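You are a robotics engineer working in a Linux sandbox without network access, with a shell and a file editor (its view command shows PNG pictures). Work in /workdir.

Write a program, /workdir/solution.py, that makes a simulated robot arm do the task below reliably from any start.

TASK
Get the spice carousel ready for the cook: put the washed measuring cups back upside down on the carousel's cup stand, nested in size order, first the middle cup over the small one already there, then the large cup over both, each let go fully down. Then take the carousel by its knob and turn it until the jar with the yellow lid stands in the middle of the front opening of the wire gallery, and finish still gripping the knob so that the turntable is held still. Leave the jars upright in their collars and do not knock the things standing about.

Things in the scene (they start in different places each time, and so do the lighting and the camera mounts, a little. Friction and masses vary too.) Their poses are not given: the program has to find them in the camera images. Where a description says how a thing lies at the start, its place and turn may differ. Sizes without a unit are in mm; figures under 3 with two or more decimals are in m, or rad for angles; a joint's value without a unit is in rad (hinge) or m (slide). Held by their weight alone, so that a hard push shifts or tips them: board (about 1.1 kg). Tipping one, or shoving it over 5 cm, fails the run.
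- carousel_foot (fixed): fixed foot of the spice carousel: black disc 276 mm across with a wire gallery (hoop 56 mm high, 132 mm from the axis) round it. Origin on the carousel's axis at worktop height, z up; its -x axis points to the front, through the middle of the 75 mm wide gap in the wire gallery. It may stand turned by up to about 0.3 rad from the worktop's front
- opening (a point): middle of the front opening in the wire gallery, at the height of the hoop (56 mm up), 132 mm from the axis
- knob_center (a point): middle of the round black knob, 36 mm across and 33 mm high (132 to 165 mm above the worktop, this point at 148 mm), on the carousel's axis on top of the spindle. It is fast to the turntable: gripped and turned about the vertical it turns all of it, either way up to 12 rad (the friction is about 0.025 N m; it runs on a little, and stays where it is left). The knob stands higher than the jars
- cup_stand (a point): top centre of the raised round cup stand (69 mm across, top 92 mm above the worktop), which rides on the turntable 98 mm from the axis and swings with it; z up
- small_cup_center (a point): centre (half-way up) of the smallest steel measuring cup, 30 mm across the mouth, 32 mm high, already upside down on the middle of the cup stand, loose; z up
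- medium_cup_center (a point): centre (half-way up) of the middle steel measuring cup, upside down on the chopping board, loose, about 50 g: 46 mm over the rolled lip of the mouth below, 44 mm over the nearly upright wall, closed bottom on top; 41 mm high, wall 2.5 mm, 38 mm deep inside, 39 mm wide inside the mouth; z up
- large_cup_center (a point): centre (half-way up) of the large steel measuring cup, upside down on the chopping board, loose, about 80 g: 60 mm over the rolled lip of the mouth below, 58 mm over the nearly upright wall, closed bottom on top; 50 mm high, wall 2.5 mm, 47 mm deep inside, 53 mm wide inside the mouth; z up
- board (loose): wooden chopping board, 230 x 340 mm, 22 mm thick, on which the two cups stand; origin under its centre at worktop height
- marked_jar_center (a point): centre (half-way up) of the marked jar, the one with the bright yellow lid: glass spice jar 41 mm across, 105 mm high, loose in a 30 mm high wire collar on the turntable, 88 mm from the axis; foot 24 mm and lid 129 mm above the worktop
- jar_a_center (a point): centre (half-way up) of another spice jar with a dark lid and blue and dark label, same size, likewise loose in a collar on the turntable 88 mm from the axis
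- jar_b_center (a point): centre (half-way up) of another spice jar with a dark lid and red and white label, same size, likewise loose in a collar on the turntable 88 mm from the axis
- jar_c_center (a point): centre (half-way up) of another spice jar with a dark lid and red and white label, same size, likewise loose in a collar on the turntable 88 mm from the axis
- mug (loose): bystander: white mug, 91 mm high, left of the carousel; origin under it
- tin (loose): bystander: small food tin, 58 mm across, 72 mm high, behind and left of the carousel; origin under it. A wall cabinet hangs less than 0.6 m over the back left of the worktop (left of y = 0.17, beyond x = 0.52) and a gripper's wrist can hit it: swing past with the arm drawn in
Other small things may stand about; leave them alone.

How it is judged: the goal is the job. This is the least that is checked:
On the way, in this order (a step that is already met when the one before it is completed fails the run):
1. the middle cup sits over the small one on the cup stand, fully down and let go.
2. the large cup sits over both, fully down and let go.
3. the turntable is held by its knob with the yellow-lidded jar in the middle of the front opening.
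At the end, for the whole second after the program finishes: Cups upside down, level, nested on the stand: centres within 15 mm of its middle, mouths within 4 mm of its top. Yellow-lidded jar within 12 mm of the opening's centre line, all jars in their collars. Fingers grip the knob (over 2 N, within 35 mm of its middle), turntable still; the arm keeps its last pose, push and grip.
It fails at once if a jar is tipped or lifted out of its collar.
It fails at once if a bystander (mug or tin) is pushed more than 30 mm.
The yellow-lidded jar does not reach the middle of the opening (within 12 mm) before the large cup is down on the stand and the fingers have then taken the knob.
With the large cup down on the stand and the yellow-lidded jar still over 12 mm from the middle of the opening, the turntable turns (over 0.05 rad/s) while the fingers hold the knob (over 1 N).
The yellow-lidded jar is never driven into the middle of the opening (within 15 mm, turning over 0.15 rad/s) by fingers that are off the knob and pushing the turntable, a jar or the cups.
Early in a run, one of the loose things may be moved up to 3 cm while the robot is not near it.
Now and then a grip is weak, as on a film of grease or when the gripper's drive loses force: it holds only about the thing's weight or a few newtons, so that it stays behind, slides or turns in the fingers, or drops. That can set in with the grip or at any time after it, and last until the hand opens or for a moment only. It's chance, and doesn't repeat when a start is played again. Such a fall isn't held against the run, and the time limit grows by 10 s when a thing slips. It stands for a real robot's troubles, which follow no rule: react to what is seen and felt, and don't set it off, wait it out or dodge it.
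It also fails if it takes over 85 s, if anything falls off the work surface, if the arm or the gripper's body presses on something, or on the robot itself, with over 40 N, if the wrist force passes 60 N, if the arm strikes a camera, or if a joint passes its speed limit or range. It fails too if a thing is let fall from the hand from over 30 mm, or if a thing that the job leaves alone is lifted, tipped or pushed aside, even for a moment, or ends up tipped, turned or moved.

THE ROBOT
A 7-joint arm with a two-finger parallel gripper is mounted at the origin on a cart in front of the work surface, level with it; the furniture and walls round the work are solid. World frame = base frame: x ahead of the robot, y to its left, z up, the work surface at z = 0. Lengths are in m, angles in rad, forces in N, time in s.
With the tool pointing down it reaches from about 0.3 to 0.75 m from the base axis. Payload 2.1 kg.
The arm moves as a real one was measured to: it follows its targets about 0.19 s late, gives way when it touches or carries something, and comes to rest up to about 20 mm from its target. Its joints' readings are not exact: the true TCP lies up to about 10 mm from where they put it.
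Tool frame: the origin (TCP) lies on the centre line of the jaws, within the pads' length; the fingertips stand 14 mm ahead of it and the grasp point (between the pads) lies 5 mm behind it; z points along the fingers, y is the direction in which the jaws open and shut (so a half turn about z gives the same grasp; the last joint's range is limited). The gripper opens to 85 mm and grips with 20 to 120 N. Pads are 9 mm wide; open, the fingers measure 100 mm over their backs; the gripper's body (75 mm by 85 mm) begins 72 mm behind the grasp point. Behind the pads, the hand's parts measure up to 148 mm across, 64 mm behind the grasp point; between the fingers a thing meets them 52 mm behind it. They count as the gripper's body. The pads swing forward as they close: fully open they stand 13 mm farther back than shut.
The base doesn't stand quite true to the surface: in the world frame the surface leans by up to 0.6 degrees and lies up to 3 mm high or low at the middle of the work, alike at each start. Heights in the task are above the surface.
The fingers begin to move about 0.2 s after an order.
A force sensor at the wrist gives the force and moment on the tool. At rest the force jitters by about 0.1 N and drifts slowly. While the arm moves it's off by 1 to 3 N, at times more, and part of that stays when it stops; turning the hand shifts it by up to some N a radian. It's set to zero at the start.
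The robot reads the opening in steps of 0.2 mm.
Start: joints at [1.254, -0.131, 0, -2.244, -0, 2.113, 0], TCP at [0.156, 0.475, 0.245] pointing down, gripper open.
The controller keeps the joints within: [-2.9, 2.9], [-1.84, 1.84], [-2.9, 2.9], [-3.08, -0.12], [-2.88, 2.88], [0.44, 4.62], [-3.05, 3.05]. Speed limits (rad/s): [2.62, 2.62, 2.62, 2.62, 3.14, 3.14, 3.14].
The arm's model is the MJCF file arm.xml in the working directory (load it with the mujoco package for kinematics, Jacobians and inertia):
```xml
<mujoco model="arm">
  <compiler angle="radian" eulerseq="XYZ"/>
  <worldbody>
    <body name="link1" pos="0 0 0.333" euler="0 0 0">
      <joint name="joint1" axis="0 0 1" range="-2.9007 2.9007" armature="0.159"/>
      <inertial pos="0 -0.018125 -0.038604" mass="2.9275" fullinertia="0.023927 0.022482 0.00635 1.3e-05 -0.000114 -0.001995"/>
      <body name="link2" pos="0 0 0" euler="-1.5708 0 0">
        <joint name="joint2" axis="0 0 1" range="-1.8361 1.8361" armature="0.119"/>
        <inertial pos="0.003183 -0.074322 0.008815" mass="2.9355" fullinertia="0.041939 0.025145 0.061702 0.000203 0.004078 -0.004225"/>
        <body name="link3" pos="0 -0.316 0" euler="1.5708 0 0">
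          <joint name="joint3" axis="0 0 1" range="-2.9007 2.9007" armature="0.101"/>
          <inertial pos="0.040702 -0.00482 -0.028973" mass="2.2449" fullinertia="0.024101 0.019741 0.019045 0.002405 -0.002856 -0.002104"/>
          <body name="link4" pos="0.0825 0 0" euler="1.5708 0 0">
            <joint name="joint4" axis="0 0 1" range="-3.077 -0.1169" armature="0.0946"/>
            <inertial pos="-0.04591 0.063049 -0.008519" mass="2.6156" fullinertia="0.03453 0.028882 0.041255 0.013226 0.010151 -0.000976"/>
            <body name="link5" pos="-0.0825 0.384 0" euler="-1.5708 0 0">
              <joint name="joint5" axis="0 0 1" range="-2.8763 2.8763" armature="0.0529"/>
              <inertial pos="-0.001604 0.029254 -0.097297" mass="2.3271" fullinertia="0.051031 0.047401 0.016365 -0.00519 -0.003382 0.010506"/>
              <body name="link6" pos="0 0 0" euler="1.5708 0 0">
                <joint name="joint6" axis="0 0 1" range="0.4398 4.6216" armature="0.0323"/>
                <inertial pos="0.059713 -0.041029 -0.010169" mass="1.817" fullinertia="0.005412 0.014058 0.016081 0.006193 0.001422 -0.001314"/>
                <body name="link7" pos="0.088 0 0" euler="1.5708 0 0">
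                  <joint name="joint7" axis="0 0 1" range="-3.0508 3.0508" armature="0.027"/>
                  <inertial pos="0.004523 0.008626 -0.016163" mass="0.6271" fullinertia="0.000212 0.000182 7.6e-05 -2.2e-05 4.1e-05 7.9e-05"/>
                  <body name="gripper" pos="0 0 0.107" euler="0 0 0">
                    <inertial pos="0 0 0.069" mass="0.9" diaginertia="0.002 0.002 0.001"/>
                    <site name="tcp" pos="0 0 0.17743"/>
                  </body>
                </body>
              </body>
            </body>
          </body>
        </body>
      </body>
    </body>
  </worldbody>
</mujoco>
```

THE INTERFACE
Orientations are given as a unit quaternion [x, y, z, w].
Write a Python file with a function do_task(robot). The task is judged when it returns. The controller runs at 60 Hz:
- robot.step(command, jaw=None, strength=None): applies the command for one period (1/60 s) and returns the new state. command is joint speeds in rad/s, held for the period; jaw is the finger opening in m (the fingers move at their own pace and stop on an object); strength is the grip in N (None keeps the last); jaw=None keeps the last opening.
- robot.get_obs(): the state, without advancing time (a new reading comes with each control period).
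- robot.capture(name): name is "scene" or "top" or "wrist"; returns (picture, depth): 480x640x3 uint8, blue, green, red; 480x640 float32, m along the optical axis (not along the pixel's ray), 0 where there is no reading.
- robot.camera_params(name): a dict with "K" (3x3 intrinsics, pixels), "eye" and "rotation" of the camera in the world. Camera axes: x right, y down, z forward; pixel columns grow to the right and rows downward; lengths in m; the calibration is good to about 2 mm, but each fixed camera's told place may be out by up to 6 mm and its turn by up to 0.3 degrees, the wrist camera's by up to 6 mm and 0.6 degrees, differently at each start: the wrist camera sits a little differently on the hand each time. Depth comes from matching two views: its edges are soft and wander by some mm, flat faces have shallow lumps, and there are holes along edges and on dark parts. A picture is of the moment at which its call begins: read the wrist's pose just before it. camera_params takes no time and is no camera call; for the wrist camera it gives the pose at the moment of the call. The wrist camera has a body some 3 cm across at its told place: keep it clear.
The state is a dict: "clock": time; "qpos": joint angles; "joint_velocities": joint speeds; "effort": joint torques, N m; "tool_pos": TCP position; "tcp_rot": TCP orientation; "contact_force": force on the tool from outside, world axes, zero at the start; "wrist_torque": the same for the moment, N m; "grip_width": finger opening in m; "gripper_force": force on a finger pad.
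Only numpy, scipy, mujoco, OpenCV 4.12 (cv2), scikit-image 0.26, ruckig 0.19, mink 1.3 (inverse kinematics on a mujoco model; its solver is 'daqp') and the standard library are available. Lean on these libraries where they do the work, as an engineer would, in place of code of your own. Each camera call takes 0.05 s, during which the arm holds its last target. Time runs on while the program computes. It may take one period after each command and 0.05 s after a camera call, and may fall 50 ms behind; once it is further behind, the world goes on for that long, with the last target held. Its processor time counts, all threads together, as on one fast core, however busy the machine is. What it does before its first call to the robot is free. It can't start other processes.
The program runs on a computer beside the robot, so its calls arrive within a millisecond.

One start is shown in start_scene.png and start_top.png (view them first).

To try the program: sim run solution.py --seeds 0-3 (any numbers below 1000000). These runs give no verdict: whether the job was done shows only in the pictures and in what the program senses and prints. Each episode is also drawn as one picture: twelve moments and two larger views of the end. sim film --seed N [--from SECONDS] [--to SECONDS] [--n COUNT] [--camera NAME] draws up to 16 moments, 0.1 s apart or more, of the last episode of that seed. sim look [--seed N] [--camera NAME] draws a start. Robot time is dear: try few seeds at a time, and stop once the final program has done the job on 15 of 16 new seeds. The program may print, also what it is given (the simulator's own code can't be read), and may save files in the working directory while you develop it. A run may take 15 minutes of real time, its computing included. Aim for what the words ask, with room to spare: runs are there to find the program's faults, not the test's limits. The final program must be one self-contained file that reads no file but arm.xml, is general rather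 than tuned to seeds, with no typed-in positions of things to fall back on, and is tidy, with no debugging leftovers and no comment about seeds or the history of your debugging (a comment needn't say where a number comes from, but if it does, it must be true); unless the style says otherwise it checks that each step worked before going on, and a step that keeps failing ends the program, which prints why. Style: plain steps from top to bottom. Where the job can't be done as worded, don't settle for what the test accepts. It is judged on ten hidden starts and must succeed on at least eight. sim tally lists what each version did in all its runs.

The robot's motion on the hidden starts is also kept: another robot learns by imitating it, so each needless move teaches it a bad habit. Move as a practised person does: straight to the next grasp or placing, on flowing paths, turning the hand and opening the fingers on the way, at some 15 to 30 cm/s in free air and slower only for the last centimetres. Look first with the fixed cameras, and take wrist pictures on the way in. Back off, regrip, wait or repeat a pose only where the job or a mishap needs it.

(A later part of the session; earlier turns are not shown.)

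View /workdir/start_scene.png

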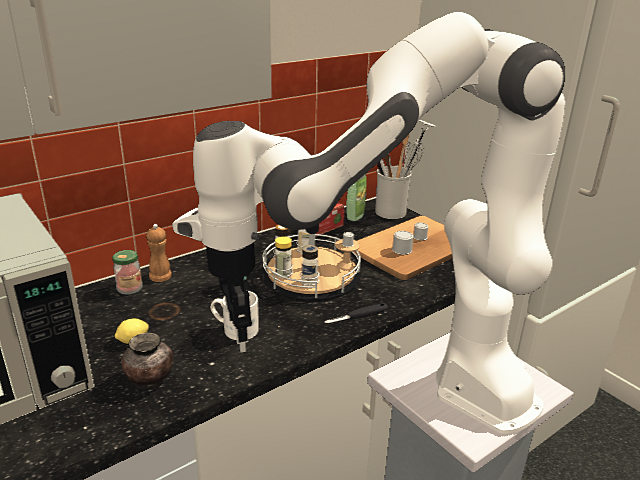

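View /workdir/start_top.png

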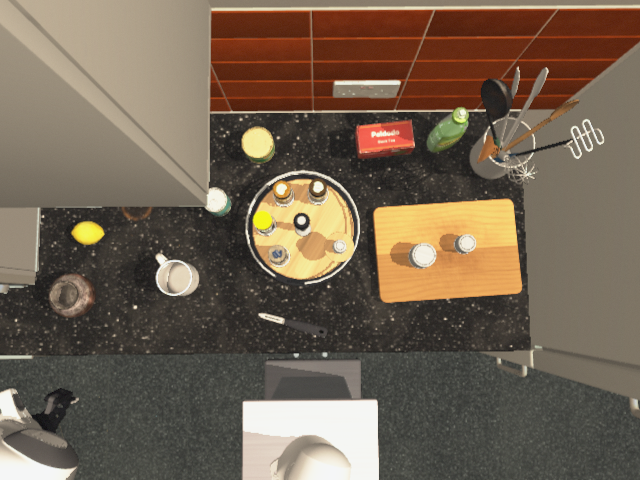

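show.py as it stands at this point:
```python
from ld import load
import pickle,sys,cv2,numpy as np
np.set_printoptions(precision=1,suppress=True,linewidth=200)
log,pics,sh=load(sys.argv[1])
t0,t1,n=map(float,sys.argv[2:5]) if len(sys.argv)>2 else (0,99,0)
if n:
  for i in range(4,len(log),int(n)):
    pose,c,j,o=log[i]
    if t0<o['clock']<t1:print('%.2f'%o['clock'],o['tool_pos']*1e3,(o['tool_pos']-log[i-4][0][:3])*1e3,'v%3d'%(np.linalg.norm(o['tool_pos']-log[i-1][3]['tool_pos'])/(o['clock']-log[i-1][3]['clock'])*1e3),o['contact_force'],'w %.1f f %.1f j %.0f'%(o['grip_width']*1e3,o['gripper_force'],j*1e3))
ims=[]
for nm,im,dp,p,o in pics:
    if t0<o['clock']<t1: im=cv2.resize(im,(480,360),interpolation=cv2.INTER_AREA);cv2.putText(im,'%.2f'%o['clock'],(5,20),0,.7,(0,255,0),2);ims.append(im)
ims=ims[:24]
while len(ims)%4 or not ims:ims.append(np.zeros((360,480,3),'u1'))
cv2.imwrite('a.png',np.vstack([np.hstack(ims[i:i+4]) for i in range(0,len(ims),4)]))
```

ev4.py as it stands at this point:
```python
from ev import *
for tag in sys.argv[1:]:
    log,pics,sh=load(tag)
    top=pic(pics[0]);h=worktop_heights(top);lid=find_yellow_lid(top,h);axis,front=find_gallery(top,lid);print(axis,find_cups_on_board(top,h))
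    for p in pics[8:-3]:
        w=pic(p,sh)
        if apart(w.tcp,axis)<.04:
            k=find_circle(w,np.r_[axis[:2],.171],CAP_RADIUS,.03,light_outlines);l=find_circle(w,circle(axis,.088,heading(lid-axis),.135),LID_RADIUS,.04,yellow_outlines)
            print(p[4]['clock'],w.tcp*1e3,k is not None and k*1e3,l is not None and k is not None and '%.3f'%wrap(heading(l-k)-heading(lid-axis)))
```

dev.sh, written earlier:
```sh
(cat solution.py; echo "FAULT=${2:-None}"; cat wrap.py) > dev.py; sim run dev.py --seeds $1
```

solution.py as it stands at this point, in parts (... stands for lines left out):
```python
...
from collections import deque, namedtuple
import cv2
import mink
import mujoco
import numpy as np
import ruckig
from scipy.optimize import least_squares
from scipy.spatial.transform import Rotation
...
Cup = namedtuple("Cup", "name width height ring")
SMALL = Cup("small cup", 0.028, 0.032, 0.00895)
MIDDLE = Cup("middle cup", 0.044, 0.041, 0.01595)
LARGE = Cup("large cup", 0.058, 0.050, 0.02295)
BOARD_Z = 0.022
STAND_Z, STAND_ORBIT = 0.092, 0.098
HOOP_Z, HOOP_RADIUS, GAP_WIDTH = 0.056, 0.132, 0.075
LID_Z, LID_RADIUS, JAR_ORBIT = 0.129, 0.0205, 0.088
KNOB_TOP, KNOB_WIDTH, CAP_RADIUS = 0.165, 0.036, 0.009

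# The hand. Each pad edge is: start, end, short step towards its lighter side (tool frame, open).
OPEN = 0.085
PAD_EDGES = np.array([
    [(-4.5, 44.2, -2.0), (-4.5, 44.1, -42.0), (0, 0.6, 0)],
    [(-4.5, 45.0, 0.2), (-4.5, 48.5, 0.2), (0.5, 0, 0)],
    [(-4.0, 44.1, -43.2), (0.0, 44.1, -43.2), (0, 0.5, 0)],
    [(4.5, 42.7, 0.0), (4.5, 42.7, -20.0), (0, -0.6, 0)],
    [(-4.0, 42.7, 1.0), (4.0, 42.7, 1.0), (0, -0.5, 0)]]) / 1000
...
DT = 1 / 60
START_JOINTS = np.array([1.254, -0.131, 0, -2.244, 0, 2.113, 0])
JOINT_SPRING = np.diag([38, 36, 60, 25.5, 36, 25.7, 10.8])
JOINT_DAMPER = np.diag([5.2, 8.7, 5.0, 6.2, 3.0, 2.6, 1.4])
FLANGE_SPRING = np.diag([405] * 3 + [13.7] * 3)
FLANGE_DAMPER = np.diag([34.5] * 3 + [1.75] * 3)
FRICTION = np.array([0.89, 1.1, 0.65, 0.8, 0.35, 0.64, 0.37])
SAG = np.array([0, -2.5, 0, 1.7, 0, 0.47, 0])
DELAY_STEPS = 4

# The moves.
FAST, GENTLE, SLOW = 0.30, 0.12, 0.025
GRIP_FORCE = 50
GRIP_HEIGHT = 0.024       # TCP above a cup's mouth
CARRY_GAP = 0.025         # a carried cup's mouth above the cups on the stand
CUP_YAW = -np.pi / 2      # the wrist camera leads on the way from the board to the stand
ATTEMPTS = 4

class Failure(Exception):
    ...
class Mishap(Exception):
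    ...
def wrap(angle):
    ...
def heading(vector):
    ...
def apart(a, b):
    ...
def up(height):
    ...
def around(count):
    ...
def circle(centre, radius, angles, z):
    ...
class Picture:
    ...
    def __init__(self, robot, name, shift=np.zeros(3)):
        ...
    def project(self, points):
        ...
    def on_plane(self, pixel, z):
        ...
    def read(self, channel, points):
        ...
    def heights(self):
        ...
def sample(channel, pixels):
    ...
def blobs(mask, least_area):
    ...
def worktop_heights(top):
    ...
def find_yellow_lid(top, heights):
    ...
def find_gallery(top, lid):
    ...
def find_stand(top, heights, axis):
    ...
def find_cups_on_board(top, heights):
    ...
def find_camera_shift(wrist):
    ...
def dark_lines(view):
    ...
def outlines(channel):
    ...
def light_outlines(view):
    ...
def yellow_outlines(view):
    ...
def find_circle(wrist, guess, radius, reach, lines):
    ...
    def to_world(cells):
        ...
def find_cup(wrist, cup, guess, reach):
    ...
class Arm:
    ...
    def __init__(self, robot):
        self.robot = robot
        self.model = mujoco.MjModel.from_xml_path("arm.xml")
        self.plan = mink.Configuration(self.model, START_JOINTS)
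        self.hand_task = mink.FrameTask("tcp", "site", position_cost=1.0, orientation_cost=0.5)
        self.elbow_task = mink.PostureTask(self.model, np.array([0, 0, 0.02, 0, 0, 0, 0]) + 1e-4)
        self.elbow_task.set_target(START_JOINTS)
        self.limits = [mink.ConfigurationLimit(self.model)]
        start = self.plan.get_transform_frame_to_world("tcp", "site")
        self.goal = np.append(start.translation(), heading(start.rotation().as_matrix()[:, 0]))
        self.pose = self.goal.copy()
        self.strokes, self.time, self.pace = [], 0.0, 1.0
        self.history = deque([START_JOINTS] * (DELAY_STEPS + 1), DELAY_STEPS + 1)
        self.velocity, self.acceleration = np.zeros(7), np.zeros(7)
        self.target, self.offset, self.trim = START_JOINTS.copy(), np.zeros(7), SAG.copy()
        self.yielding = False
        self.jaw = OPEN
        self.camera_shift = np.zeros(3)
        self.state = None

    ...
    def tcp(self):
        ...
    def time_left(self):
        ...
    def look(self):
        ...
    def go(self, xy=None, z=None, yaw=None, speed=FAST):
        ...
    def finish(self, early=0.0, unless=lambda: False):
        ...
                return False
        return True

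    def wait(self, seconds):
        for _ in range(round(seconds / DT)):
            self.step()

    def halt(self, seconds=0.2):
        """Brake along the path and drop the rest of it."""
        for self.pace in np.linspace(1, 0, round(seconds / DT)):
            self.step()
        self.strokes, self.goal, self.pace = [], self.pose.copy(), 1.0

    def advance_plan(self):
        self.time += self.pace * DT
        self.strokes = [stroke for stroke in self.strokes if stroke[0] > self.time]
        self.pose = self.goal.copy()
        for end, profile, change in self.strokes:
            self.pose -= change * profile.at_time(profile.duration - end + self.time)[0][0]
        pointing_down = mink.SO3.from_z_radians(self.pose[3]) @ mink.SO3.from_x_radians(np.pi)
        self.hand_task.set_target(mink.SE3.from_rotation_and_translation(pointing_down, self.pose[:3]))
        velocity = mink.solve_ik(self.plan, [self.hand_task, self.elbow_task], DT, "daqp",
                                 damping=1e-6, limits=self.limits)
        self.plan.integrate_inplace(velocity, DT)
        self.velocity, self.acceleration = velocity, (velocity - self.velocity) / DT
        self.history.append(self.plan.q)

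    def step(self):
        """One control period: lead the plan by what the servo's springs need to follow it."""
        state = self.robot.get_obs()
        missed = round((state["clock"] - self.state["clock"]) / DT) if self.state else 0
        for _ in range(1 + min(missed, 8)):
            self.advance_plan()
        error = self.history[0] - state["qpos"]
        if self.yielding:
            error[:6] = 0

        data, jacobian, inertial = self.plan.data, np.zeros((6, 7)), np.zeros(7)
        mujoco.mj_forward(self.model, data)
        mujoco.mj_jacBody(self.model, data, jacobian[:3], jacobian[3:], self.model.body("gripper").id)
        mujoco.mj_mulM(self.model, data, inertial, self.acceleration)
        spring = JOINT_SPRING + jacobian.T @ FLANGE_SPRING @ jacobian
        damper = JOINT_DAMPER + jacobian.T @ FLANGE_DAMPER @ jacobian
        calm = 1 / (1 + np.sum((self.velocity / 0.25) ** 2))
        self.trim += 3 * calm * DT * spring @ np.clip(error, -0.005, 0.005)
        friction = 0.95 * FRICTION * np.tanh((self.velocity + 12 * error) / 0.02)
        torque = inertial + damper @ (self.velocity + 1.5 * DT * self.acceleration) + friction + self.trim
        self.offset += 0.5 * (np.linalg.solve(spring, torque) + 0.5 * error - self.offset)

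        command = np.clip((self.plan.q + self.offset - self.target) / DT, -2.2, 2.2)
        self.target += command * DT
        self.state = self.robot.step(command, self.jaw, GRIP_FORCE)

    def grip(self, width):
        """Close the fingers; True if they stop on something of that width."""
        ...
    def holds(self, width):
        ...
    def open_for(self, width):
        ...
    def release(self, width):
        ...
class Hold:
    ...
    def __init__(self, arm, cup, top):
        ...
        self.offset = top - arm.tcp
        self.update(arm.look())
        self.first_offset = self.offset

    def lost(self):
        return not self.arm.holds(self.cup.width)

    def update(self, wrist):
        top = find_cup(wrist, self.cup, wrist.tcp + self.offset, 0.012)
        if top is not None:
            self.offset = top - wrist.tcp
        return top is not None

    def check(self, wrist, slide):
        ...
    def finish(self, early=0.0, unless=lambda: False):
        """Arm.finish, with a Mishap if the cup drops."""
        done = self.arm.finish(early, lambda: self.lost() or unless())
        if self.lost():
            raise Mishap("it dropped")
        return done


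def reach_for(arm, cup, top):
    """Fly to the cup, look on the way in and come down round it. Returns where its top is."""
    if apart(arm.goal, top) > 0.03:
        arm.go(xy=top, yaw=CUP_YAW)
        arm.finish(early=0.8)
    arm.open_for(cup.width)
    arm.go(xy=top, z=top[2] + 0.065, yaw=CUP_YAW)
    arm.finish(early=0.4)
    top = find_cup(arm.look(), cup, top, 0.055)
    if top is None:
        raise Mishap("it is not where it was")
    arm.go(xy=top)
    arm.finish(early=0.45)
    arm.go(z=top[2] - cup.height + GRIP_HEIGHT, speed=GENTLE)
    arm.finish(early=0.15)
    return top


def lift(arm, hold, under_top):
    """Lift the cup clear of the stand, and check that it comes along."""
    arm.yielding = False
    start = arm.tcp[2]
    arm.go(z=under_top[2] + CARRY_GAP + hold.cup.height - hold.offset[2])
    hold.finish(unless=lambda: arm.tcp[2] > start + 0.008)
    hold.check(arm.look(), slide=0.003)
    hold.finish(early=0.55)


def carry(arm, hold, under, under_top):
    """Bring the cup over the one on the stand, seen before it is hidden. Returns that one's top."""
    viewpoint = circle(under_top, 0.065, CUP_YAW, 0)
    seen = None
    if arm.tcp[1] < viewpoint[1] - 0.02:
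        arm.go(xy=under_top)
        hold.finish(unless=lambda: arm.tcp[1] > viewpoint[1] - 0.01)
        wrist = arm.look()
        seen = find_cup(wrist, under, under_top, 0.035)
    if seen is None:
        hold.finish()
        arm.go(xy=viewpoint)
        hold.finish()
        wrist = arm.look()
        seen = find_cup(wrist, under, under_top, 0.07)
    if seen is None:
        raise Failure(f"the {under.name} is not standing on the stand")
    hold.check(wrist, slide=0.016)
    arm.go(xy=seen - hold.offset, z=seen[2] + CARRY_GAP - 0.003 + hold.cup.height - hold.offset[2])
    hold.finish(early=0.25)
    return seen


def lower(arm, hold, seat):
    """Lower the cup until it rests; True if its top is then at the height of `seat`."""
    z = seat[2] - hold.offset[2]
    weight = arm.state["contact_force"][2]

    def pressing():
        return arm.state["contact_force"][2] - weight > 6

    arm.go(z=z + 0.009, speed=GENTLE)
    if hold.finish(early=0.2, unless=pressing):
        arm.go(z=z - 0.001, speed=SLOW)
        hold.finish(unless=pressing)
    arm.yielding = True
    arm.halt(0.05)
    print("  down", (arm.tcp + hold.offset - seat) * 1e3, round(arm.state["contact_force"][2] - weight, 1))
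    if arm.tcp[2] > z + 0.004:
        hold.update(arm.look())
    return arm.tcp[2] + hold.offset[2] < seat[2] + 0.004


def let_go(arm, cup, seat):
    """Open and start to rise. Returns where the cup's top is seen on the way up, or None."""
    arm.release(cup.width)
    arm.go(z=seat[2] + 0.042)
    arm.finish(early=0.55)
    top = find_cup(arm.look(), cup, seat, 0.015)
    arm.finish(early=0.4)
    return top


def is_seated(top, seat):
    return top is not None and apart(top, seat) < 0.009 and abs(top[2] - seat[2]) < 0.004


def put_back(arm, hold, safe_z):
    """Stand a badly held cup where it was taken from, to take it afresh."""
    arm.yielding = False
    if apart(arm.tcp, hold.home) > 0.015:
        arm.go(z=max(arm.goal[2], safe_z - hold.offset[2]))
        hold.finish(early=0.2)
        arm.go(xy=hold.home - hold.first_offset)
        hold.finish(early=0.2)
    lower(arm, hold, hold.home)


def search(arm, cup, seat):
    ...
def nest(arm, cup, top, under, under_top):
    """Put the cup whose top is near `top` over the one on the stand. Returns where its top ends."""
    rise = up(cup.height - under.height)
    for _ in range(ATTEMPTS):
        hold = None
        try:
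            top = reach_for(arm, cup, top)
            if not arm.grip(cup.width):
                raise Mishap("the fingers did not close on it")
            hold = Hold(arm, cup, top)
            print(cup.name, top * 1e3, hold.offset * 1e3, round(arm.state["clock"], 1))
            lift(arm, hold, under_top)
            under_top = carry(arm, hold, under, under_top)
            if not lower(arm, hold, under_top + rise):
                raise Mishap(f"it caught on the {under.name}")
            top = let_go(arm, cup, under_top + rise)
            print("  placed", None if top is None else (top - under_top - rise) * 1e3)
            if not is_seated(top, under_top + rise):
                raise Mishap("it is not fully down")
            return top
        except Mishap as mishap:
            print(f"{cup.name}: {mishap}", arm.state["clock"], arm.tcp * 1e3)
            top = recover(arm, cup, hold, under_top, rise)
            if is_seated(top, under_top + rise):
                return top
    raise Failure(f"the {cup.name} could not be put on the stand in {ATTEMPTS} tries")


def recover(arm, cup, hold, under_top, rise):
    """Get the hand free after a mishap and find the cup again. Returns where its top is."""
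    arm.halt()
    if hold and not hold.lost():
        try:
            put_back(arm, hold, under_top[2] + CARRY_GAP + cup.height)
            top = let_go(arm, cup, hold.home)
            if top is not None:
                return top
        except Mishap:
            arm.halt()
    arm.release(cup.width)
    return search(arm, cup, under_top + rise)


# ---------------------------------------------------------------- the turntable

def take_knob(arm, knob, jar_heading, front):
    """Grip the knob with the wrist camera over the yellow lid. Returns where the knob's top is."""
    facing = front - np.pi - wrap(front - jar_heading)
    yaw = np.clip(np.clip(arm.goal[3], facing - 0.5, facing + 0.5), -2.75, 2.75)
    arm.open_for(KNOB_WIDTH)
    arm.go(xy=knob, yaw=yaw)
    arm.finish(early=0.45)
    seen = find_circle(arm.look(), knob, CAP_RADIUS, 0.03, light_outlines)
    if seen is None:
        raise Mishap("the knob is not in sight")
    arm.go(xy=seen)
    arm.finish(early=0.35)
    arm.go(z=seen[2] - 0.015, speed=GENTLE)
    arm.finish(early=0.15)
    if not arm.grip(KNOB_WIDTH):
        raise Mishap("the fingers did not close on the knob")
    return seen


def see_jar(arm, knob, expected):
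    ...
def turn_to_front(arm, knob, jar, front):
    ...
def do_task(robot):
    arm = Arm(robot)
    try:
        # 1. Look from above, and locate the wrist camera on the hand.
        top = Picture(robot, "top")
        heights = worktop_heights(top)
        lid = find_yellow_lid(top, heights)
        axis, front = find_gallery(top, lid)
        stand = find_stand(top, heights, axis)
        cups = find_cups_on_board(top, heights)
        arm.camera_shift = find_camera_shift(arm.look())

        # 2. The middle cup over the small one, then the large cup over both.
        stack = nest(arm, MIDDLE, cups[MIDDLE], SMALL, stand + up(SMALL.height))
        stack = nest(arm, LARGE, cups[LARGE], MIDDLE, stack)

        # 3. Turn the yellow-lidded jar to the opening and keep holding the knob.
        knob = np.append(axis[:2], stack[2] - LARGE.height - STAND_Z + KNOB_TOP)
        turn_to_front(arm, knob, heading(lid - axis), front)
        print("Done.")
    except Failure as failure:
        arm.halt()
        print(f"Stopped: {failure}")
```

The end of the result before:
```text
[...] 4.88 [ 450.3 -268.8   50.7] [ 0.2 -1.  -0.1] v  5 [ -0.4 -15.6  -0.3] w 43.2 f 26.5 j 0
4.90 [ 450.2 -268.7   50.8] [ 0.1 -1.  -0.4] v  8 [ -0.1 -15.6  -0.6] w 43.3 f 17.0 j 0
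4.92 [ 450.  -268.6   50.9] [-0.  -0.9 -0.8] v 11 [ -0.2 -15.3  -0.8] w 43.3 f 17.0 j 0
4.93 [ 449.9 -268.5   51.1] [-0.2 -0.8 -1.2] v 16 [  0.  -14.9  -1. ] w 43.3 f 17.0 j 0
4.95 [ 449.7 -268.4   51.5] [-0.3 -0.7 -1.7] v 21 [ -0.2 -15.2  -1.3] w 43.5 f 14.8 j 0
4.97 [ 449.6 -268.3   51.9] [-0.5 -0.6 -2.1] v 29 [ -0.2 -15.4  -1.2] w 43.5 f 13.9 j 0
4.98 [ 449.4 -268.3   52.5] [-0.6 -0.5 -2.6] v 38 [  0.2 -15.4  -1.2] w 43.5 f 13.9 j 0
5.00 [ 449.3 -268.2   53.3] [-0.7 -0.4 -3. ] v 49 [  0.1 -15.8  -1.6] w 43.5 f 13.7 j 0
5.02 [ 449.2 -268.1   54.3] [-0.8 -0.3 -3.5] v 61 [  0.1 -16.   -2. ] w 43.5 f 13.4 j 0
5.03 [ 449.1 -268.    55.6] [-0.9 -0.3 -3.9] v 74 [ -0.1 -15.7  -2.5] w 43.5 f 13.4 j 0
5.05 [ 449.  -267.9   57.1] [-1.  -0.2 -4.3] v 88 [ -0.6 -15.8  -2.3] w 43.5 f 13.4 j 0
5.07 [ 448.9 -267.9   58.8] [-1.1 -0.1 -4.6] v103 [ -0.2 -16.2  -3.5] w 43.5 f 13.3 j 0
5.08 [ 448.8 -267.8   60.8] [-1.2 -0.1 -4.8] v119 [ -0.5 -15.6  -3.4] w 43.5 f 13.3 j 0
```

```bash
cd /workdir; python - <<'E'
s=open('solution.py').read()
def rep(a,b):
    global s
    assert s.count(a)==1,a
    s=s.replace(a,b)
rep("DELAY_STEPS = 4","DELAY_STEPS = 6           # from the plan to the arm; 2 of them let the smoothed lead catch up")
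rep("(self.velocity + 1.5 * DT * self.acceleration)","self.velocity")
rep("(self.plan.q + self.offset","(self.history[-3] + self.offset")
rep("0.30, 0.12, 0.025","0.30, 0.13, 0.015")
rep('''    def halt(self''','''    def push_gauge(self, limit):
        """A test for whether the upward force on the hand has grown by `limit` from now on."""
        start = self.state["contact_force"][2]
        return lambda: self.state["contact_force"][2] - start > limit

    def halt(self''')
a=s.index('def reach_for');b=s.index('def lift(')
s=s[:a]+'''def reach_for(arm, cup, top):
    """Fly to the cup, look while sinking slowly, and come down round it. Returns where its top is."""
    if apart(arm.goal, top) > 0.015:
        arm.go(xy=top, yaw=CUP_YAW)
        arm.finish(early=0.75)
        arm.open_for(cup.width)
        arm.go(z=top[2] + 0.085)
        arm.finish(early=0.35)
        arm.go(z=top[2] + 0.03, speed=GENTLE)
        arm.wait(0.35)
    top = find_cup(arm.look(), cup, top, 0.055)
    if top is None:
        raise Mishap("it is not where it was")
    arm.go(xy=top)
    arm.finish(early=0.38)
    arm.go(z=top[2] - cup.height + GRIP_HEIGHT, speed=GENTLE)
    if not arm.finish(early=0.1, unless=arm.push_gauge(10)):
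        raise Mishap("the fingers met something on the way down")
    return top


'''+s[b:]
a=s.index('def carry(');b=s.index('def let_go(')
s=s[:a]+'''def carry(arm, hold, under, under_top):
    """Bring the cup over the one on the stand, seen before it is hidden. Returns that one's top."""
    viewpoint = circle(under_top, 0.058, CUP_YAW, 0)
    arm.go(xy=viewpoint)
    hold.finish(early=0.33)
    arm.go(xy=under_top, speed=0.08)
    arm.wait(0.33)
    wrist = arm.look()
    seen = find_cup(wrist, under, under_top, 0.035)
    if seen is None:
        arm.halt()
        arm.go(xy=viewpoint)
        hold.finish()
        wrist = arm.look()
        seen = find_cup(wrist, under, under_top, 0.08)
    if seen is None:
        raise Failure(f"the {under.name} is not standing on the stand")
    hold.check(wrist, slide=0.016)
    arm.go(xy=seen - hold.offset, z=max(arm.goal[2], hold.clear_of(seen) - 0.01))
    hold.finish(early=0.2)
    hold.check(arm.look(), slide=0.016)
    arm.go(xy=seen - hold.offset)
    return seen


def lower(arm, hold, seat):
    """Lower the cup until it rests; True if its top is then at the height of `seat`."""
    z = seat[2] - hold.offset[2]
    pressing = arm.push_gauge(6)
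    arm.go(z=min(z + 0.006, arm.goal[2]), speed=GENTLE)
    if hold.finish(early=0.17, unless=pressing):
        arm.go(z=z - 0.001, speed=SLOW)
        hold.finish(unless=pressing)
    arm.halt(0.1)
    arm.yielding = True
    print("  down", (arm.tcp + hold.offset - seat) * 1e3)
    if arm.tcp[2] > z + 0.004:
        hold.update(arm.look())
    return arm.tcp[2] + hold.offset[2] < seat[2] + 0.004


'''+s[b:]
rep('''    def update(self, wrist):''','''    def clear_of(self, top):
        """The TCP height at which the cup passes over `top`."""
        return top[2] + CARRY_GAP + self.cup.height - self.offset[2]

    def update(self, wrist):''')
rep("arm.go(z=under_top[2] + CARRY_GAP + hold.cup.height - hold.offset[2])","arm.go(z=max(hold.clear_of(under_top), start + 0.01))")
a=s.index('def put_back(');b=s.index('def nest(')
s=s[:a]+'''def put_back(arm, hold, under_top):
    """Stand a badly held cup where it was taken from. Returns where its top is."""
    arm.yielding = False
    hold.update(arm.look())
    if apart(arm.tcp, hold.home) > 0.015:
        arm.go(z=max(arm.goal[2], hold.clear_of(under_top)))
        hold.finish(early=0.2)
        arm.go(xy=hold.home - hold.offset)
        hold.finish(early=0.2)
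    if arm.tcp[2] + hold.offset[2] > hold.home[2] + 0.002:
        lower(arm, hold, hold.home)
    return arm.tcp + hold.offset


def search(arm, cup, last_place, seat):
    """Look from higher up for a cup that is not in the hand. Returns where its top is."""
    middle = np.append((arm.tcp[:2] + last_place[:2]) / 2, BOARD_Z + cup.height)
    arm.jaw = OPEN
    arm.go(z=0.27)
    arm.finish(early=0.5)
    for aside in ((0, 0, 0), (-0.06, -0.08, 0), (-0.06, 0.08, 0)):
        arm.go(xy=np.minimum(middle + aside, (np.inf, 0, np.inf)))
        arm.finish()
        arm.wait(0.2)
        wrist = arm.look()
        for guess, reach in ((seat, 0.04), (middle + aside, 0.16)):
            top = find_cup(wrist, cup, guess, reach)
            if top is not None:
                return top
    raise Failure(f"the {cup.name} is not standing upside down anywhere in sight")


def recover(arm, cup, hold, last_place, under_top, seat):
    """Get the hand free after a mishap and find the cup again. Returns where its top is."""
    arm.halt()
    if hold and not hold.lost():
        try:
            top = put_back(arm, hold, under_top)
            arm.release(cup.width)
            return top
        except Mishap:
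            arm.halt()
    arm.release(cup.width)
    return search(arm, cup, last_place, seat)


'''+s[b:]
a=s.index('def recover(arm, cup, hold, under_top, rise)');b=s.index('# ---------------------------------------------------------------- the turntable')
s=s[:a]+s[b:]
rep('''            top = let_go(arm, cup, under_top + rise)
            print("  placed", None if top is None else (top - under_top - rise) * 1e3)
            if not is_seated(top, under_top + rise):
                raise Mishap("it is not fully down")
            return top
''','''            hold = None
            placed = let_go(arm, cup, under_top + rise)
            print("  placed", None if placed is None else (placed - under_top - rise) * 1e3)
            if not is_seated(placed, under_top + rise):
                raise Mishap("it is not fully down")
            return placed
''')
rep("top = recover(arm, cup, hold, under_top, rise)","top = recover(arm, cup, hold, top, under_top, under_top + rise)")
rep('''    arm.finish(early=0.45)
    seen = find_circle(arm.look(), knob, CAP_RADIUS, 0.03, light_outlines)
    if seen is None:
        raise Mishap("the knob is not in sight")
    arm.go(xy=seen)
    arm.finish(early=0.35)
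    arm.go(z=seen[2] - 0.015, speed=GENTLE)
    arm.finish(early=0.15)
''','''    arm.finish(early=0.12)
    wrist = arm.look()
    seen = find_circle(wrist, knob, CAP_RADIUS, 0.03, light_outlines)
    if seen is None:
        raise Mishap("the knob is not in sight")
    seen = wrist.on_plane(wrist.project(seen), knob[2])
    arm.go(xy=seen)
    arm.finish(early=0.45)
    arm.go(z=seen[2] - 0.014, speed=GENTLE)
    arm.finish(early=0.1)
''')
rep("knob = np.append(axis[:2], stack[2] - LARGE.height - STAND_Z + KNOB_TOP)","knob = stack - up(LARGE.height) + (axis + up(KNOB_TOP) - stand)")
rep("KNOB_TOP, KNOB_WIDTH, CAP_RADIUS = 0.165,","KNOB_TOP, KNOB_WIDTH, CAP_RADIUS = 0.166,")
open('solution.py','w').write(s)
E
sh dev.sh 11; sh dev.sh 12 "(.044,lambda p,o:p[2]>.16,.002,10)"; sh dev.sh 14 "(.058,lambda p,o:p[2]>.17 and p[1]>-.3,.002,10)";  sh dev.sh 15 "(.044,lambda p,o:p[2]>.16 and p[1]>-.2,.002,10)"
```

```text
seed 11: ran (23.82 s, 0.07 s of it while the program computed)
  peaks (forces smoothed over 0.04 s; joint_speed as a share of its limit): {'wrist_N': 13.13, 'joint_speed': 0.46}
  printed:
    middle cup [ 454.9 -372.1   67.3] [-0.3  0.7 18. ] 5.4
      moved True [ 0.  -0.1 -0.1] 52.8
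      moved True [ 0.1 -0.1  0. ] 52.9
      moved True [ 0.  -0.1 -0. ] 52.9
      down [1.3 0.1 0.6]
      placed [ 0.8 -0.3  0.7]
    large cup [ 459.3 -257.7   75.6] [-0.4  1.  26.9] 12.8
      moved True [ 0.1 -0.1 -0.1] 55.7
      moved True [ 0.1 -0.1 -0. ] 55.7
      moved True [ 0.1 -0.1 -0. ] 55.7
      down [1.  0.2 0.6]
      placed [ 0.6 -0.1  1.3]
      turn 2.433 -0.001 58  turn 2.027 0.001 58  turn 1.572 0.001 57  turn 1.118 0.001 57  turn 0.665 -0.001 56  turn 0.210 -0.001 57  turn -0.006 0.000 57Done.
    finished 22.4 grip 56.6 33.8
    tag 79658
seed 11 drawn, picture: /workdir/pics/film_24_11.png
1 run
seed 12: ran (26.15 s, 0.07 s of it while the program computed)
  peaks (forces smoothed over 0.04 s; joint_speed as a share of its limit): {'wrist_N': 9.36, 'joint_speed': 0.42}
  printed:
    middle cup [ 531.5 -350.6   69.3] [-0.3  1.6 17. ] 5.4
      moved True [ 0. -0. -0.] 52.5
    FAULT 6.2667
      moved True [ 0.1 -0.   0.1] 51.8
      moved True [ 0.  -0.   0.1] 51.8
      down [1.2 0.1 0.5]
      placed [ 1.1 -0.3  0.3]
    large cup [ 538.  -243.3   77.6] [-0.2  1.3 26.4] 12.7
      moved True [ 0.1 -0.1 -0.1] 55.9
      moved True [ 0.2 -0.1 -0. ] 55.9
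      moved True [ 0.1 -0.1 -0. ] 55.9
      down [0.8 0.2 0.5]
      placed [ 0.3 -0.1  0.4]
      turn -2.759 0.001 56  turn -2.355 0.002 56  turn -1.902 0.003 57  turn -1.448 0.004 56  turn -0.995 0.006 56  turn -0.544 0.009 55  turn -0.114 0.009 56  turn -0.005 0.010 56Done.
    finished 24.7 grip 55.8 33.9
    tag 67602
seed 12 drawn, picture: /workdir/pics/film_25_12.png
1 run
seed 14: ran (24.53 s, 0.07 s of it while the program computed)
  peaks (forces smoothed over 0.04 s; joint_speed as a share of its limit): {'wrist_N': 11.05, 'joint_speed': 0.5}
  printed:
    middle cup [ 421.6 -269.    67.1] [-0.1  1.2 16.9] 5.0
      moved True [ 0.1 -0.1 -0. ] 51.9
      moved True [ 0.1 -0.1 -0. ] 51.9
      moved True [ 0.1 -0.1 -0. ] 51.9
      down [1.4 0.3 3. ]
      placed [1.  0.2 0. ]
    large cup [ 432.1 -386.9   77. ] [-0.1  1.  26.7] 12.4
      moved True [ 0.1 -0.2 -0.1] 55.3
    FAULT 13.7833
      moved True [ 0.1 -0.1 -0.2] 54.7
      moved True [ 0.1 -0.2 -0.1] 54.7
      down [0.9 0.4 0.4]
      placed [0.4 0.1 0.3]
      turn 3.022 -0.001 56  turn 2.616 0.000 56  turn 2.161 0.001 56  turn 1.707 0.001 55  turn 1.252 0.002 55  turn 0.795 0.002 55  turn 0.337 0.003 56  turn 0.003 0.005 56  turn -0.016 0.005 56Done.
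    finished 23.1 grip 55.8 33.8
    tag 40850
seed 14 drawn, picture: /workdir/pics/film_26_14.png
1 run
seed 15: ran (22.64 s, 0.06 s of it while the program computed)
  peaks (forces smoothed over 0.04 s; joint_speed as a share of its limit): {'wrist_N': 10.98, 'joint_speed': 0.41}
  printed:
    middle cup [ 518.7 -384.3   68.8] [-0.1  2.  17.8] 5.5
      moved True [ 0.1 -0.   0. ] 52.4
    FAULT 7.075
      moved True [ 0.1 -0.1  0. ] 51.9
      moved True [-0.1  2.5 -1.1] 54.3
      down [0.7 0.3 1.8]
      placed [ 0.1 -0.4  1.5]
    large cup [ 511.1 -269.7   76.7] [-0.4  2.3 27.1] 12.7
      moved True [ 0.1 -0.1 -0. ] 54.4
      moved True [ 0.1 -0.1  0. ] 54.4
      moved True [ 0.1 -0.1  0. ] 54.4
      down [1.  0.1 1.1]
      placed [ 0.6 -0.2  2. ]
      turn 1.341 -0.000 56  turn 0.932 0.004 56  turn 0.475 0.007 55  turn 0.060 0.010 55  turn -0.014 0.011 55Done.
    finished 21.2 grip 55.2 33.8
    tag 57533
seed 15 drawn, picture: /workdir/pics/film_27_15.png
1 run
```

```bash
cd /workdir; python show.py 40850 2.5 13 6 | cut -c1-120;  python show.py 40850 17 21 6 | cut -c1-120; python ev4.py 40850 57533 67602 79658 | awk 'NF>8 && ++c<100' | cut -c1-100 | grep -A2 Cup
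```

```text
2.55 [353.7 -77.4 247.4] [-3.1  8.2  2.2] v298 [ 1.6  2.7 -0.3] w 85.0 f 0.0 j 85
2.65 [ 364.1 -105.5  247.2] [-2.9  8.4  2.1] v299 [-0.5  1.6 -0.6] w 85.0 f 0.0 j 85
2.75 [ 374.4 -133.7  247.2] [-2.7  8.4  2.1] v299 [ 1.9 -0.2  0.7] w 85.0 f 0.0 j 72
2.85 [ 384.7 -161.8  247. ] [-2.5  8.5  2.4] v299 [0.  1.6 1. ] w 85.0 f 0.0 j 72
2.95 [ 394.8 -189.5  244.8] [-2.2  8.1  3.6] v289 [-1.5  1.9  0.1] w 76.6 f 0.0 j 72
3.05 [ 403.9 -214.6  237.4] [-1.6  6.6  5.6] v267 [-2.1 -0.7 -0.7] w 72.1 f 0.0 j 72
3.15 [ 411.  -234.6  223.6] [-0.7  4.3  7.1] v245 [2.6 2.1 0.9] w 72.1 f 0.0 j 72
3.25 [ 415.7 -248.2  205.3] [0.  1.7 7.4] v224 [ 1.4  0.9 -0.8] w 72.1 f 0.0 j 72
3.35 [ 418.1 -255.3  185.9] [ 0.7 -0.5  6.7] v196 [ 1.1 -0.3 -0. ] w 72.1 f 0.0 j 72
3.45 [ 419.1 -257.4  168.5] [ 1.3 -1.4  5.3] v157 [ 0.9  0.5 -0.2] w 72.1 f 0.0 j 72
3.55 [ 419.1 -257.3  155.5] [ 1.2 -1.3  3.8] v110 [ 1.3  1.  -1.1] w 72.1 f 0.0 j 72
3.65 [ 418.7 -257.   146. ] [ 0.8 -1.1  3.6] v 91 [-0.5  2.  -1.3] w 72.1 f 0.0 j 72
3.80 [ 418.3 -256.8  130.2] [ 0.4 -0.8 -1.2] v115 [ 2.2  1.1 -0.6] w 72.1 f 0.0 j 72
3.90 [ 418.7 -257.1  118.5] [0.5 0.  6.1] v122 [0.8 2.4 0.3] w 72.1 f 0.0 j 72
4.00 [ 420.1 -259.7  106.2] [0.8 1.3 5.2] v125 [ 0.9  2.4 -0.2] w 72.1 f 0.0 j 72
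4.10 [ 420.8 -264.4   95.4] [0.2 1.5 3.5] v111 [ 0.3  1.5 -0.9] w 72.1 f 0.0 j 72
4.20 [ 421.5 -268.5   85.6] [0.  0.2 3.1] v103 [-0.   0.6 -0.7] w 72.1 f 0.0 j 72
4.30 [ 421.9 -269.9   75.2] [ 0.4 -0.9  3.5] v106 [ 0.7  0.9 -0.3] w 72.1 f 0.0 j 72
4.40 [ 422.5 -270.2   64.6] [ 0.9 -1.2  3.5] v102 [ 0.4  2.7 -1.1] w 72.1 f 0.0 j 72
4.50 [ 422.7 -270.4   55.8] [ 1.2 -1.3  2.5] v 73 [0.4 1.8 0.3] w 72.1 f 0.0 j 72
4.60 [ 422.5 -270.2   51.1] [ 0.9 -1.2  0.7] v 29 [0.1 1.2 0.1] w 72.1 f 0.0 j 0
4.70 [ 421.8 -269.8   49.9] [ 0.2 -0.7 -0.1] v  6 [0.2 1.1 0.1] w 72.1 f 0.0 j 0
4.80 [ 421.5 -269.6   49.7] [-0.  -0.5 -0.3] v  0 [ 0.2  1.3 -0.3] w 63.5 f 0.0 j 0
4.90 [ 421.5 -269.6   49.7] [-0.  -0.5 -0.3] v  0 [ 0.4  1.1 -0.1] w 48.6 f 0.0 j 0
5.05 [ 422.4 -270.1   51.6] [ 0.9 -1.1  1.6] v  2 [ 0.4  0.9 -1.1] w 44.2 f 51.8 j 0
5.15 [ 422.4 -270.1   51.6] [ 0.8 -1.   1. ] v  0 [ 0.5  1.1 -0.5] w 44.2 f 51.8 j 0
5.25 [ 421.7 -269.6   52.1] [ 0.1 -0.5 -2. ] v 20 [ 0.7  1.  -1.4] w 44.2 f 51.9 j 0
5.35 [ 420.9 -268.9   57.4] [-0.7  0.1 -6. ] v 84 [ 1.   0.6 -1.7] w 44.2 f 51.9 j 0
5.50 [ 420.5 -268.7   79.8] [-1.   0.4  0.3] v188 [-1.   1.6 -0.8] w 44.2 f 51.9 j 0
5.60 [ 420.4 -268.6  100.9] [ -1.1   0.4 -10.3] v227 [ 2.  -0.1 -1.7] w 44.2 f 51.9 j 0
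5.70 [ 420.6 -268.6  124.6] [-1.2  0.2 -8.4] v235 [-0.6  0.5 -0.2] w 44.2 f 51.9 j 0
5.80 [ 422.3 -267.4  146.3] [-1.7 -0.2 -5.6] v199 [-0.7  0.1  0.7] w 44.2 f 51.9 j 0
5.90 [ 427.3 -263.   161.8] [-3.3 -0.8 -3.1] v153 [-0.5  1.3 -1.3] w 44.2 f 51.9 j 0
6.00 [ 437.4 -254.8  169.7] [-5.2 -1.8 -1.6] v165 [-1.3  0.2 -0. ] w 44.2 f 51.9 j 0
6.10 [ 453.1 -243.   172. ] [-6.9 -3.3 -1. ] v221 [-0.   2.  -0.8] w 44.2 f 51.9 j 0
6.20 [ 473.2 -228.5  171.9] [-7.6 -4.7 -1.2] v262 [ 1.9  2.4 -1.4] w 44.2 f 51.9 j 0
6.30 [ 495.3 -212.5  171.7] [-7.3 -5.4 -1.5] v275 [-0.3  1.1 -2. ] w 44.2 f 51.9 j 0
6.40 [ 516.9 -196.4  171.5] [-6.4 -5.  -1.6] v258 [ 1.2  1.1 -0.7] w 44.2 f 51.9 j 0
6.50 [ 535.3 -182.   171.4] [-4.9 -3.6 -1.7] v209 [ 1.4  1.9 -0.2] w 44.2 f 51.9 j 0
6.60 [ 548.5 -171.3  171.3] [-3.2 -1.7 -1.8] v141 [ 0.7  1.2 -0.1] w 44.2 f 51.9 j 0
6.70 [ 556.2 -163.9  171.3] [-1.6 -0.6 -1.8] v 84 [1.4 2.1 0. ] w 44.2 f 51.9 j 0
6.80 [ 559.2 -157.3  171.6] [-0.6 -0.9 -1.5] v 71 [ 0.9  0.7 -2.1] w 44.2 f 51.9 j 0
6.95 [ 560.6 -146.5  172.1] [ 0.7 -1.9 -1.1] v 71 [ 0.2  1.2 -1.6] w 44.2 f 51.9 j 0
7.05 [ 560.9 -140.   171.9] [-0.2 -1.7 -1.2] v 60 [-0.3  1.2 -0.8] w 44.2 f 51.9 j 0
7.15 [ 562.2 -134.9  172. ] [-1.4 -0.5 -1.1] v 49 [ 1.3  0.8 -0.8] w 44.2 f 51.9 j 0
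7.25 [ 564.  -130.2  172.6] [-2.   0.  -0.5] v 53 [ 1.   0.6 -0.9] w 44.2 f 51.9 j 0
7.35 [ 565.8 -124.4  173.1] [-1.1 -0.5 -0. ] v 65 [0.2 1.5 0.6] w 44.2 f 51.9 j 0
7.50 [ 567.4 -116.9  173.1] [0.4 0.4 0.2] v 29 [0.2 1.1 0.2] w 44.2 f 51.9 j 0
7.60 [ 567.5 -116.   171.8] [0.5 0.7 1.8] v 28 [-0.1  1.1 -0.1] w 44.2 f 51.9 j 0
7.70 [ 567.4 -116.2  165.6] [0.4 0.5 3.2] v 84 [ 1.1  0.6 -0.1] w 44.2 f 51.9 j 0
7.80 [ 567.3 -116.1  155. ] [0.3 0.6 3.4] v116 [-0.5  1.3 -0.3] w 44.5 f 44.0 j 0
7.90 [ 567.3 -116.1  143.2] [0.3 0.6 2.6] v113 [-0.2  0.9 -0.6] w 43.7 f 58.7 j 0
8.00 [ 567.4 -116.2  133.4] [0.4 0.6 1.1] v 81 [ 1.1  2.4 -0.9] w 43.7 f 57.2 j 0
8.10 [ 567.5 -116.2  128.3] [ 0.5  0.5 -0.4] v 31 [ 0.7  1.2 -1.3] w 43.7 f 57.2 j 0
8.20 [ 567.2 -116.1  126.7] [ 0.2  0.6 -0.3] v 10 [ 0.7  1.5 -0.8] w 43.7 f 57.2 j 0
8.30 [ 566.8 -116.1  126.2] [-0.2  0.7  0.8] v  2 [ 0.4  0.9 -0.4] w 43.7 f 57.2 j 0
8.40 [ 567.1 -116.1  125.6] [0.1 0.6 1.6] v 11 [0.  1.1 0.3] w 43.7 f 57.3 j 0
8.50 [ 567.9 -116.3  125.4] [0.9 0.4 3. ] v  7 [-0.   1.4  3.4] w 43.7 f 57.7 j 0
8.60 [ 568.4 -116.4  125.4] [1.4 0.3 4. ] v  1 [0.  1.5 2.4] w 43.7 f 57.6 j 0
8.70 [ 568.4 -116.4  125.3] [1.4 0.3 3.9] v  0 [0.1 1.7 3.8] w 43.7 f 57.7 j 72
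8.80 [ 568.4 -116.4  125.3] [1.4 0.3 3.9] v  0 [0.1 1.8 4.1] w 43.7 f 57.7 j 72
8.90 [ 568.4 -116.4  125.3] [1.4 0.3 3.9] v  0 [0.5 0.7 0.4] w 45.2 f 24.0 j 72
9.00 [ 567.7 -116.3  124. ] [0.7 0.5 2.7] v 14 [ 0.6  0.7 -0. ] w 59.6 f 0.0 j 72
9.10 [ 567.1 -116.2  122.5] [0.1 0.6 0.9] v 18 [ 0.1  1.3 -0.5] w 71.7 f 0.0 j 72
9.20 [ 566.9 -116.4  122. ] [-0.1  0.3 -2.5] v 11 [ 0.8  1.1 -0.4] w 72.1 f 0.0 j 72
9.35 [ 566.6 -116.5  130.1] [-0.4  0.2 -2.4] v 95 [ 0.6  1.8 -1.8] w 72.1 f 0.0 j 72
9.45 [ 566.7 -116.5  142. ] [-0.3  0.2 -9.7] v135 [ 0.5  1.  -1.3] w 72.1 f 0.0 j 72
9.55 [ 566.7 -116.6  157. ] [-0.2  0.3 -8.1] v152 [0.7 1.4 0.5] w 72.1 f 0.0 j 72
9.65 [ 566.3 -117.8  170.7] [ 0.4  0.9 -4.6] v122 [1.7 1.8 0.6] w 72.1 f 0.0 j 72
9.75 [ 563.8 -123.2  179. ] [ 1.2  1.9 -1.2] v101 [0.8 2.  0.3] w 72.1 f 0.0 j 72
9.85 [ 558.2 -134.3  181.3] [2.2 3.1 0.2] v153 [ 1.7  2.  -1.1] w 72.1 f 0.0 j 72
9.95 [ 549.1 -151.1  180.7] [ 3.   4.8 -0.5] v216 [ 1.   1.5 -1.9] w 72.1 f 0.0 j 72
10.05 [ 537.7 -173.4  179.8] [ 4.1  6.1 -1.4] v270 [ 0.6  0.9 -1.9] w 72.1 f 0.0 j 72
10.15 [ 524.  -198.9  179.3] [ 4.4  6.7 -1.9] v297 [1.4 1.1 0. ] w 72.1 f 0.0 j 72
10.25 [ 509.6 -225.2  179.5] [ 4.1  6.8 -1.7] v300 [-0.3  1.6 -0.2] w 72.1 f 0.0 j 72
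10.35 [ 495.3 -251.7  180.1] [ 4.   6.8 -1.1] v299 [ 0.4  1.4 -1. ] w 72.1 f 0.0 j 85
10.45 [ 481.1 -278.1  180.3] [ 3.9  6.9 -0.6] v298 [-1.1  1.2 -1.5] w 72.1 f 0.0 j 85
10.55 [ 466.6 -303.8  179.2] [3.2 7.1 1.1] v290 [0.7 2.4 1.9] w 78.0 f 0.0 j 85
10.65 [ 453.6 -327.6  174. ] [2.4 6.3 2.3] v261 [0.1 1.  0.7] w 85.0 f 0.0 j 85
10.75 [ 443.4 -347.1  166.4] [1.7 4.5 2.1] v208 [ 1.7  1.  -1.4] w 85.0 f 0.0 j 85
10.85 [ 436.3 -360.8  159.3] [0.7 2.3 0.8] v139 [ 0.9  0.9 -0.6] w 85.0 f 0.0 j 85
10.95 [ 432.2 -368.3  154.1] [-0.4  0.4  0.1] v 77 [0.2 0.9 0.6] w 85.0 f 0.0 j 85
11.05 [ 431.  -371.2  147.8] [-0.7 -1.   1.8] v 79 [0.9 1.  2. ] w 85.0 f 0.0 j 85
11.20 [ 431.6 -371.2  131.8] [-0.1 -0.7  4.1] v116 [ 0.4  1.4 -0.2] w 85.0 f 0.0 j 85
11.30 [ 432.3 -372.6  119.5] [0.5 0.7 4.1] v126 [1.8 0.6 1.5] w 85.0 f 0.0 j 85
11.40 [ 431.9 -376.9  108.1] [-0.   1.9  2.2] v116 [0.2 1.6 0.7] w 85.0 f 0.0 j 85
11.50 [ 431.1 -382.7   99.4] [-1.   1.4  0.8] v 97 [-0.6  1.2 -0.2] w 85.0 f 0.0 j 85
11.60 [ 430.8 -387.    90.9] [-1.3 -0.3  1.5] v 97 [0.7 1.2 0.4] w 85.0 f 0.0 j 85
11.70 [ 431.5 -387.9   80.2] [-0.6 -0.9  2.7] v114 [0.9 1.5 0.3] w 85.0 f 0.0 j 85
11.80 [ 432.4 -388.2   68.5] [ 0.2 -1.3  3. ] v117 [1.  1.3 0.3] w 85.0 f 0.0 j 85
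11.90 [ 432.5 -388.3   57.9] [ 0.4 -1.4  1.9] v 92 [ 0.6  1.7 -1. ] w 85.0 f 0.0 j 85
12.00 [ 432.2 -388.    51.4] [ 0.  -1.  -0.3] v 43 [0.2 1.  0. ] w 85.0 f 0.0 j 0
12.10 [ 431.4 -387.3   49.7] [-0.7 -0.4 -1.3] v  7 [-0.   1.2 -0. ] w 85.0 f 0.0 j 0
12.20 [ 431.4 -387.3   49.7] [-0.7 -0.4 -1.3] v  0 [ 0.6  1.  -0.2] w 79.1 f 0.0 j 0
12.30 [ 431.4 -387.3   49.7] [-0.7 -0.4 -1.3] v  0 [1.6 1.6 0.8] w 64.2 f 0.8 j 0
12.40 [ 432.5 -388.1   52.5] [ 0.4 -1.2  1.5] v 25 [ 0.2  1.3 -0.3] w 59.0 f 55.3 j 0
12.55 [ 432.3 -388.    52.4] [ 0.2 -1.1  1.1] v  3 [ 0.8  1.1 -1.3] w 59.0 f 55.3 j 0
12.65 [ 431.9 -387.5   52.4] [-0.2 -0.6 -1.7] v 12 [ 0.3  0.8 -1.1] w 59.0 f 55.3 j 0
12.75 [ 431.2 -386.8   56. ] [-0.9  0.1 -6.3] v 65 [ 1.6  1.6 -2.5] w 59.0 f 55.3 j 0
12.90 [ 430.9 -386.5   76.4] [-1.2  0.4 -1. ] v187 [ 1.   2.6 -1.1] w 59.0 f 55.3 j 0
17.15 [ 566.3 -116.6  137.2] [-0.5  0.5 -0.3] v135 [0.9 0.6 0.6] w 85.0 f 0.0 j 85
17.25 [ 566.6 -116.7  152. ] [-0.2  0.4 -7.6] v157 [-0.4  1.3 -0.2] w 85.0 f 0.0 j 64
17.35 [ 566.4 -116.7  168.1] [-0.3  0.4 -5.8] v156 [0.1 1.5 0.4] w 85.0 f 0.0 j 64
17.45 [ 566.2 -116.6  181.6] [-0.4 -0.7 -2.7] v112 [0.7 1.  0.8] w 81.5 f 0.0 j 64
17.55 [ 565.6 -114.6  188.8] [-0.6 -2.7  0. ] v 58 [-0.1  0.5  0.3] w 66.5 f 0.0 j 64
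17.65 [ 565.5 -108.3  190.8] [ 0.  -4.1  1.1] v 83 [ 1.  -0.1 -0.1] w 64.0 f 0.0 j 64
17.75 [564.6 -97.4 190. ] [ 0.3 -4.7  0.3] v126 [-0.6  2.1 -0.1] w 64.0 f 0.0 j 64
17.85 [563.5 -83.2 189.1] [ 0.6 -4.8 -0.6] v150 [-0.1  1.1  0.3] w 64.0 f 0.0 j 64
17.95 [562.1 -67.7 188.8] [ 0.7 -4.8 -0.9] v156 [1.9 0.6 0.7] w 64.0 f 0.0 j 64
18.05 [560.3 -52.6 189.2] [ 0.4 -4.5 -0.6] v146 [2.3 0.4 0.5] w 64.0 f 0.0 j 64
18.15 [558.9 -39.3 189.8] [ 0.2 -4.   0. ] v121 [ 1.6  2.  -0.7] w 64.0 f 0.0 j 64
18.25 [558.  -29.2 190.1] [ 0.3 -2.9  0.4] v 86 [-0.1  2.1 -0.7] w 64.0 f 0.0 j 64
18.35 [557.2 -22.7 189.9] [ 0.  -1.7  0.2] v 49 [ 0.1  0.9 -0.6] w 64.0 f 0.0 j 64
18.50 [557.  -19.2 189.6] [ 0.1 -0.5  0.1] v  6 [1.2 1.1 0.2] w 64.0 f 0.0 j 64
18.60 [556.3 -19.1 188.3] [ 0.9 -0.4  0.9] v 29 [0.7 1.  0.5] w 64.0 f 0.0 j 64
18.70 [554.8 -19.1 183.4] [ 0.2 -0.3  2.4] v 64 [0.5 0.5 0.7] w 64.0 f 0.0 j 64
18.80 [554.3 -19.1 175.5] [-0.3 -0.3  3.3] v 86 [0.3 0.9 0.1] w 64.0 f 0.0 j 64
18.90 [554.2 -19.1 166.9] [-0.4 -0.3  3. ] v 81 [ 1.2 -0.1 -1.6] w 64.0 f 0.0 j 64
19.00 [554.4 -19.1 160.5] [-0.2 -0.3  1.4] v 47 [ 0.5  0.2 -0.6] w 64.0 f 0.0 j 0
19.10 [554.6 -19.1 158. ] [-0.  -0.3 -0.1] v 14 [ 0.8  0.6 -0.6] w 64.0 f 0.0 j 0
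19.20 [554.4 -19.1 157.6] [-0.2 -0.3 -0.4] v  0 [0.8 0.7 0.1] w 60.5 f 0.0 j 0
19.30 [554.4 -19.1 157.6] [-0.2 -0.3 -0.4] v  0 [ 0.9  0.6 -0.2] w 45.5 f 0.0 j 0
19.40 [554.2 -18.9 158.2] [-0.5 -0.2  0.1] v 25 [  5.8   0.3 -12. ] w 33.8 f 54.5 j 0
19.55 [554.3 -18.9 158.1] [-0.3 -0.1  0.1] v  0 [-0.   0.1  0.1] w 33.8 f 56.1 j 0
19.65 [554.3 -18.9 158.1] [-0.3 -0.1  0.1] v  0 [-0.1  0.1  0. ] w 33.8 f 56.1 j 0
19.75 [554.3 -18.9 158.1] [-0.3 -0.1  0.1] v  0 [ 0.2  0.5 -0.1] w 33.8 f 56.1 j 0
19.90 [554.3 -18.9 158.1] [-0.3 -0.1  0.1] v  0 [1.5 0.9 1.2] w 33.8 f 56.1 j 0
20.00 [554.3 -18.9 158.1] [-0.3 -0.1  0.1] v  0 [ 0.9 -0.  -1.2] w 33.8 f 56.1 j 0
20.10 [554.3 -18.9 158.1] [-0.3 -0.2  0.1] v  0 [ 0.5 -0.4 -0.4] w 33.8 f 56.1 j 0
20.20 [554.4 -18.9 158.1] [-0.2 -0.2  0.1] v  0 [ 1.9 -0.2 -1.8] w 33.8 f 56.1 j 0
20.35 [554.4 -19.  158.2] [-0.2 -0.2  0.1] v  0 [ 1.8 -0.6 -3.5] w 33.8 f 55.9 j 0
20.45 [554.4 -19.  158.2] [-0.2 -0.2  0.1] v  0 [ 2.1  1.  -3.8] w 33.8 f 55.9 j 0
20.55 [554.5 -19.  158.2] [-0.1 -0.2  0.1] v  0 [ 3.4 -1.  -3.9] w 33.8 f 55.8 j 0
20.70 [554.5 -19.  158.2] [-0.1 -0.2  0.1] v  0 [ 2.8 -1.3 -2.8] w 33.8 f 55.6 j 0
20.80 [554.5 -19.  158.2] [-0.1 -0.2  0.1] v  0 [ 2.5  0.3 -3.5] w 33.8 f 55.5 j 0
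20.90 [554.5 -19.  158.2] [-0.1 -0.2  0.1] v  0 [ 4.2 -0.7 -2.8] w 33.8 f 55.4 j 0
[ 0.5 -0.   0. ] {Cup(name='large cup', width=0.058, height=0.05, ring=0.02295): array([ 0.4, -0.4, 
19.4333 [554.3 -18.9 158.1] [554.7 -18.4 172. ] 0.014
19.8333 [554.3 -18.9 158.1] [554.7 -18.4 172. ] 0.078
--
[0.6 0.  0. ] {Cup(name='large cup', width=0.058, height=0.05, ring=0.02295): array([ 0.5, -0.3,  0.
[0.6 0.  0. ] {Cup(name='large cup', width=0.058, height=0.05, ring=0.02295): array([ 0.5, -0.2,  0.
[0.5 0.  0. ] {Cup(name='large cup', width=0.058, height=0.05, ring=0.02295): array([ 0.4, -0.3,  0.
19.5167 [543.4  31.9 156.3] [543.9  32.7 172. ] 0.010
19.9167 [543.4  31.9 156.3] [543.8  32.7 172. ] 0.069
```

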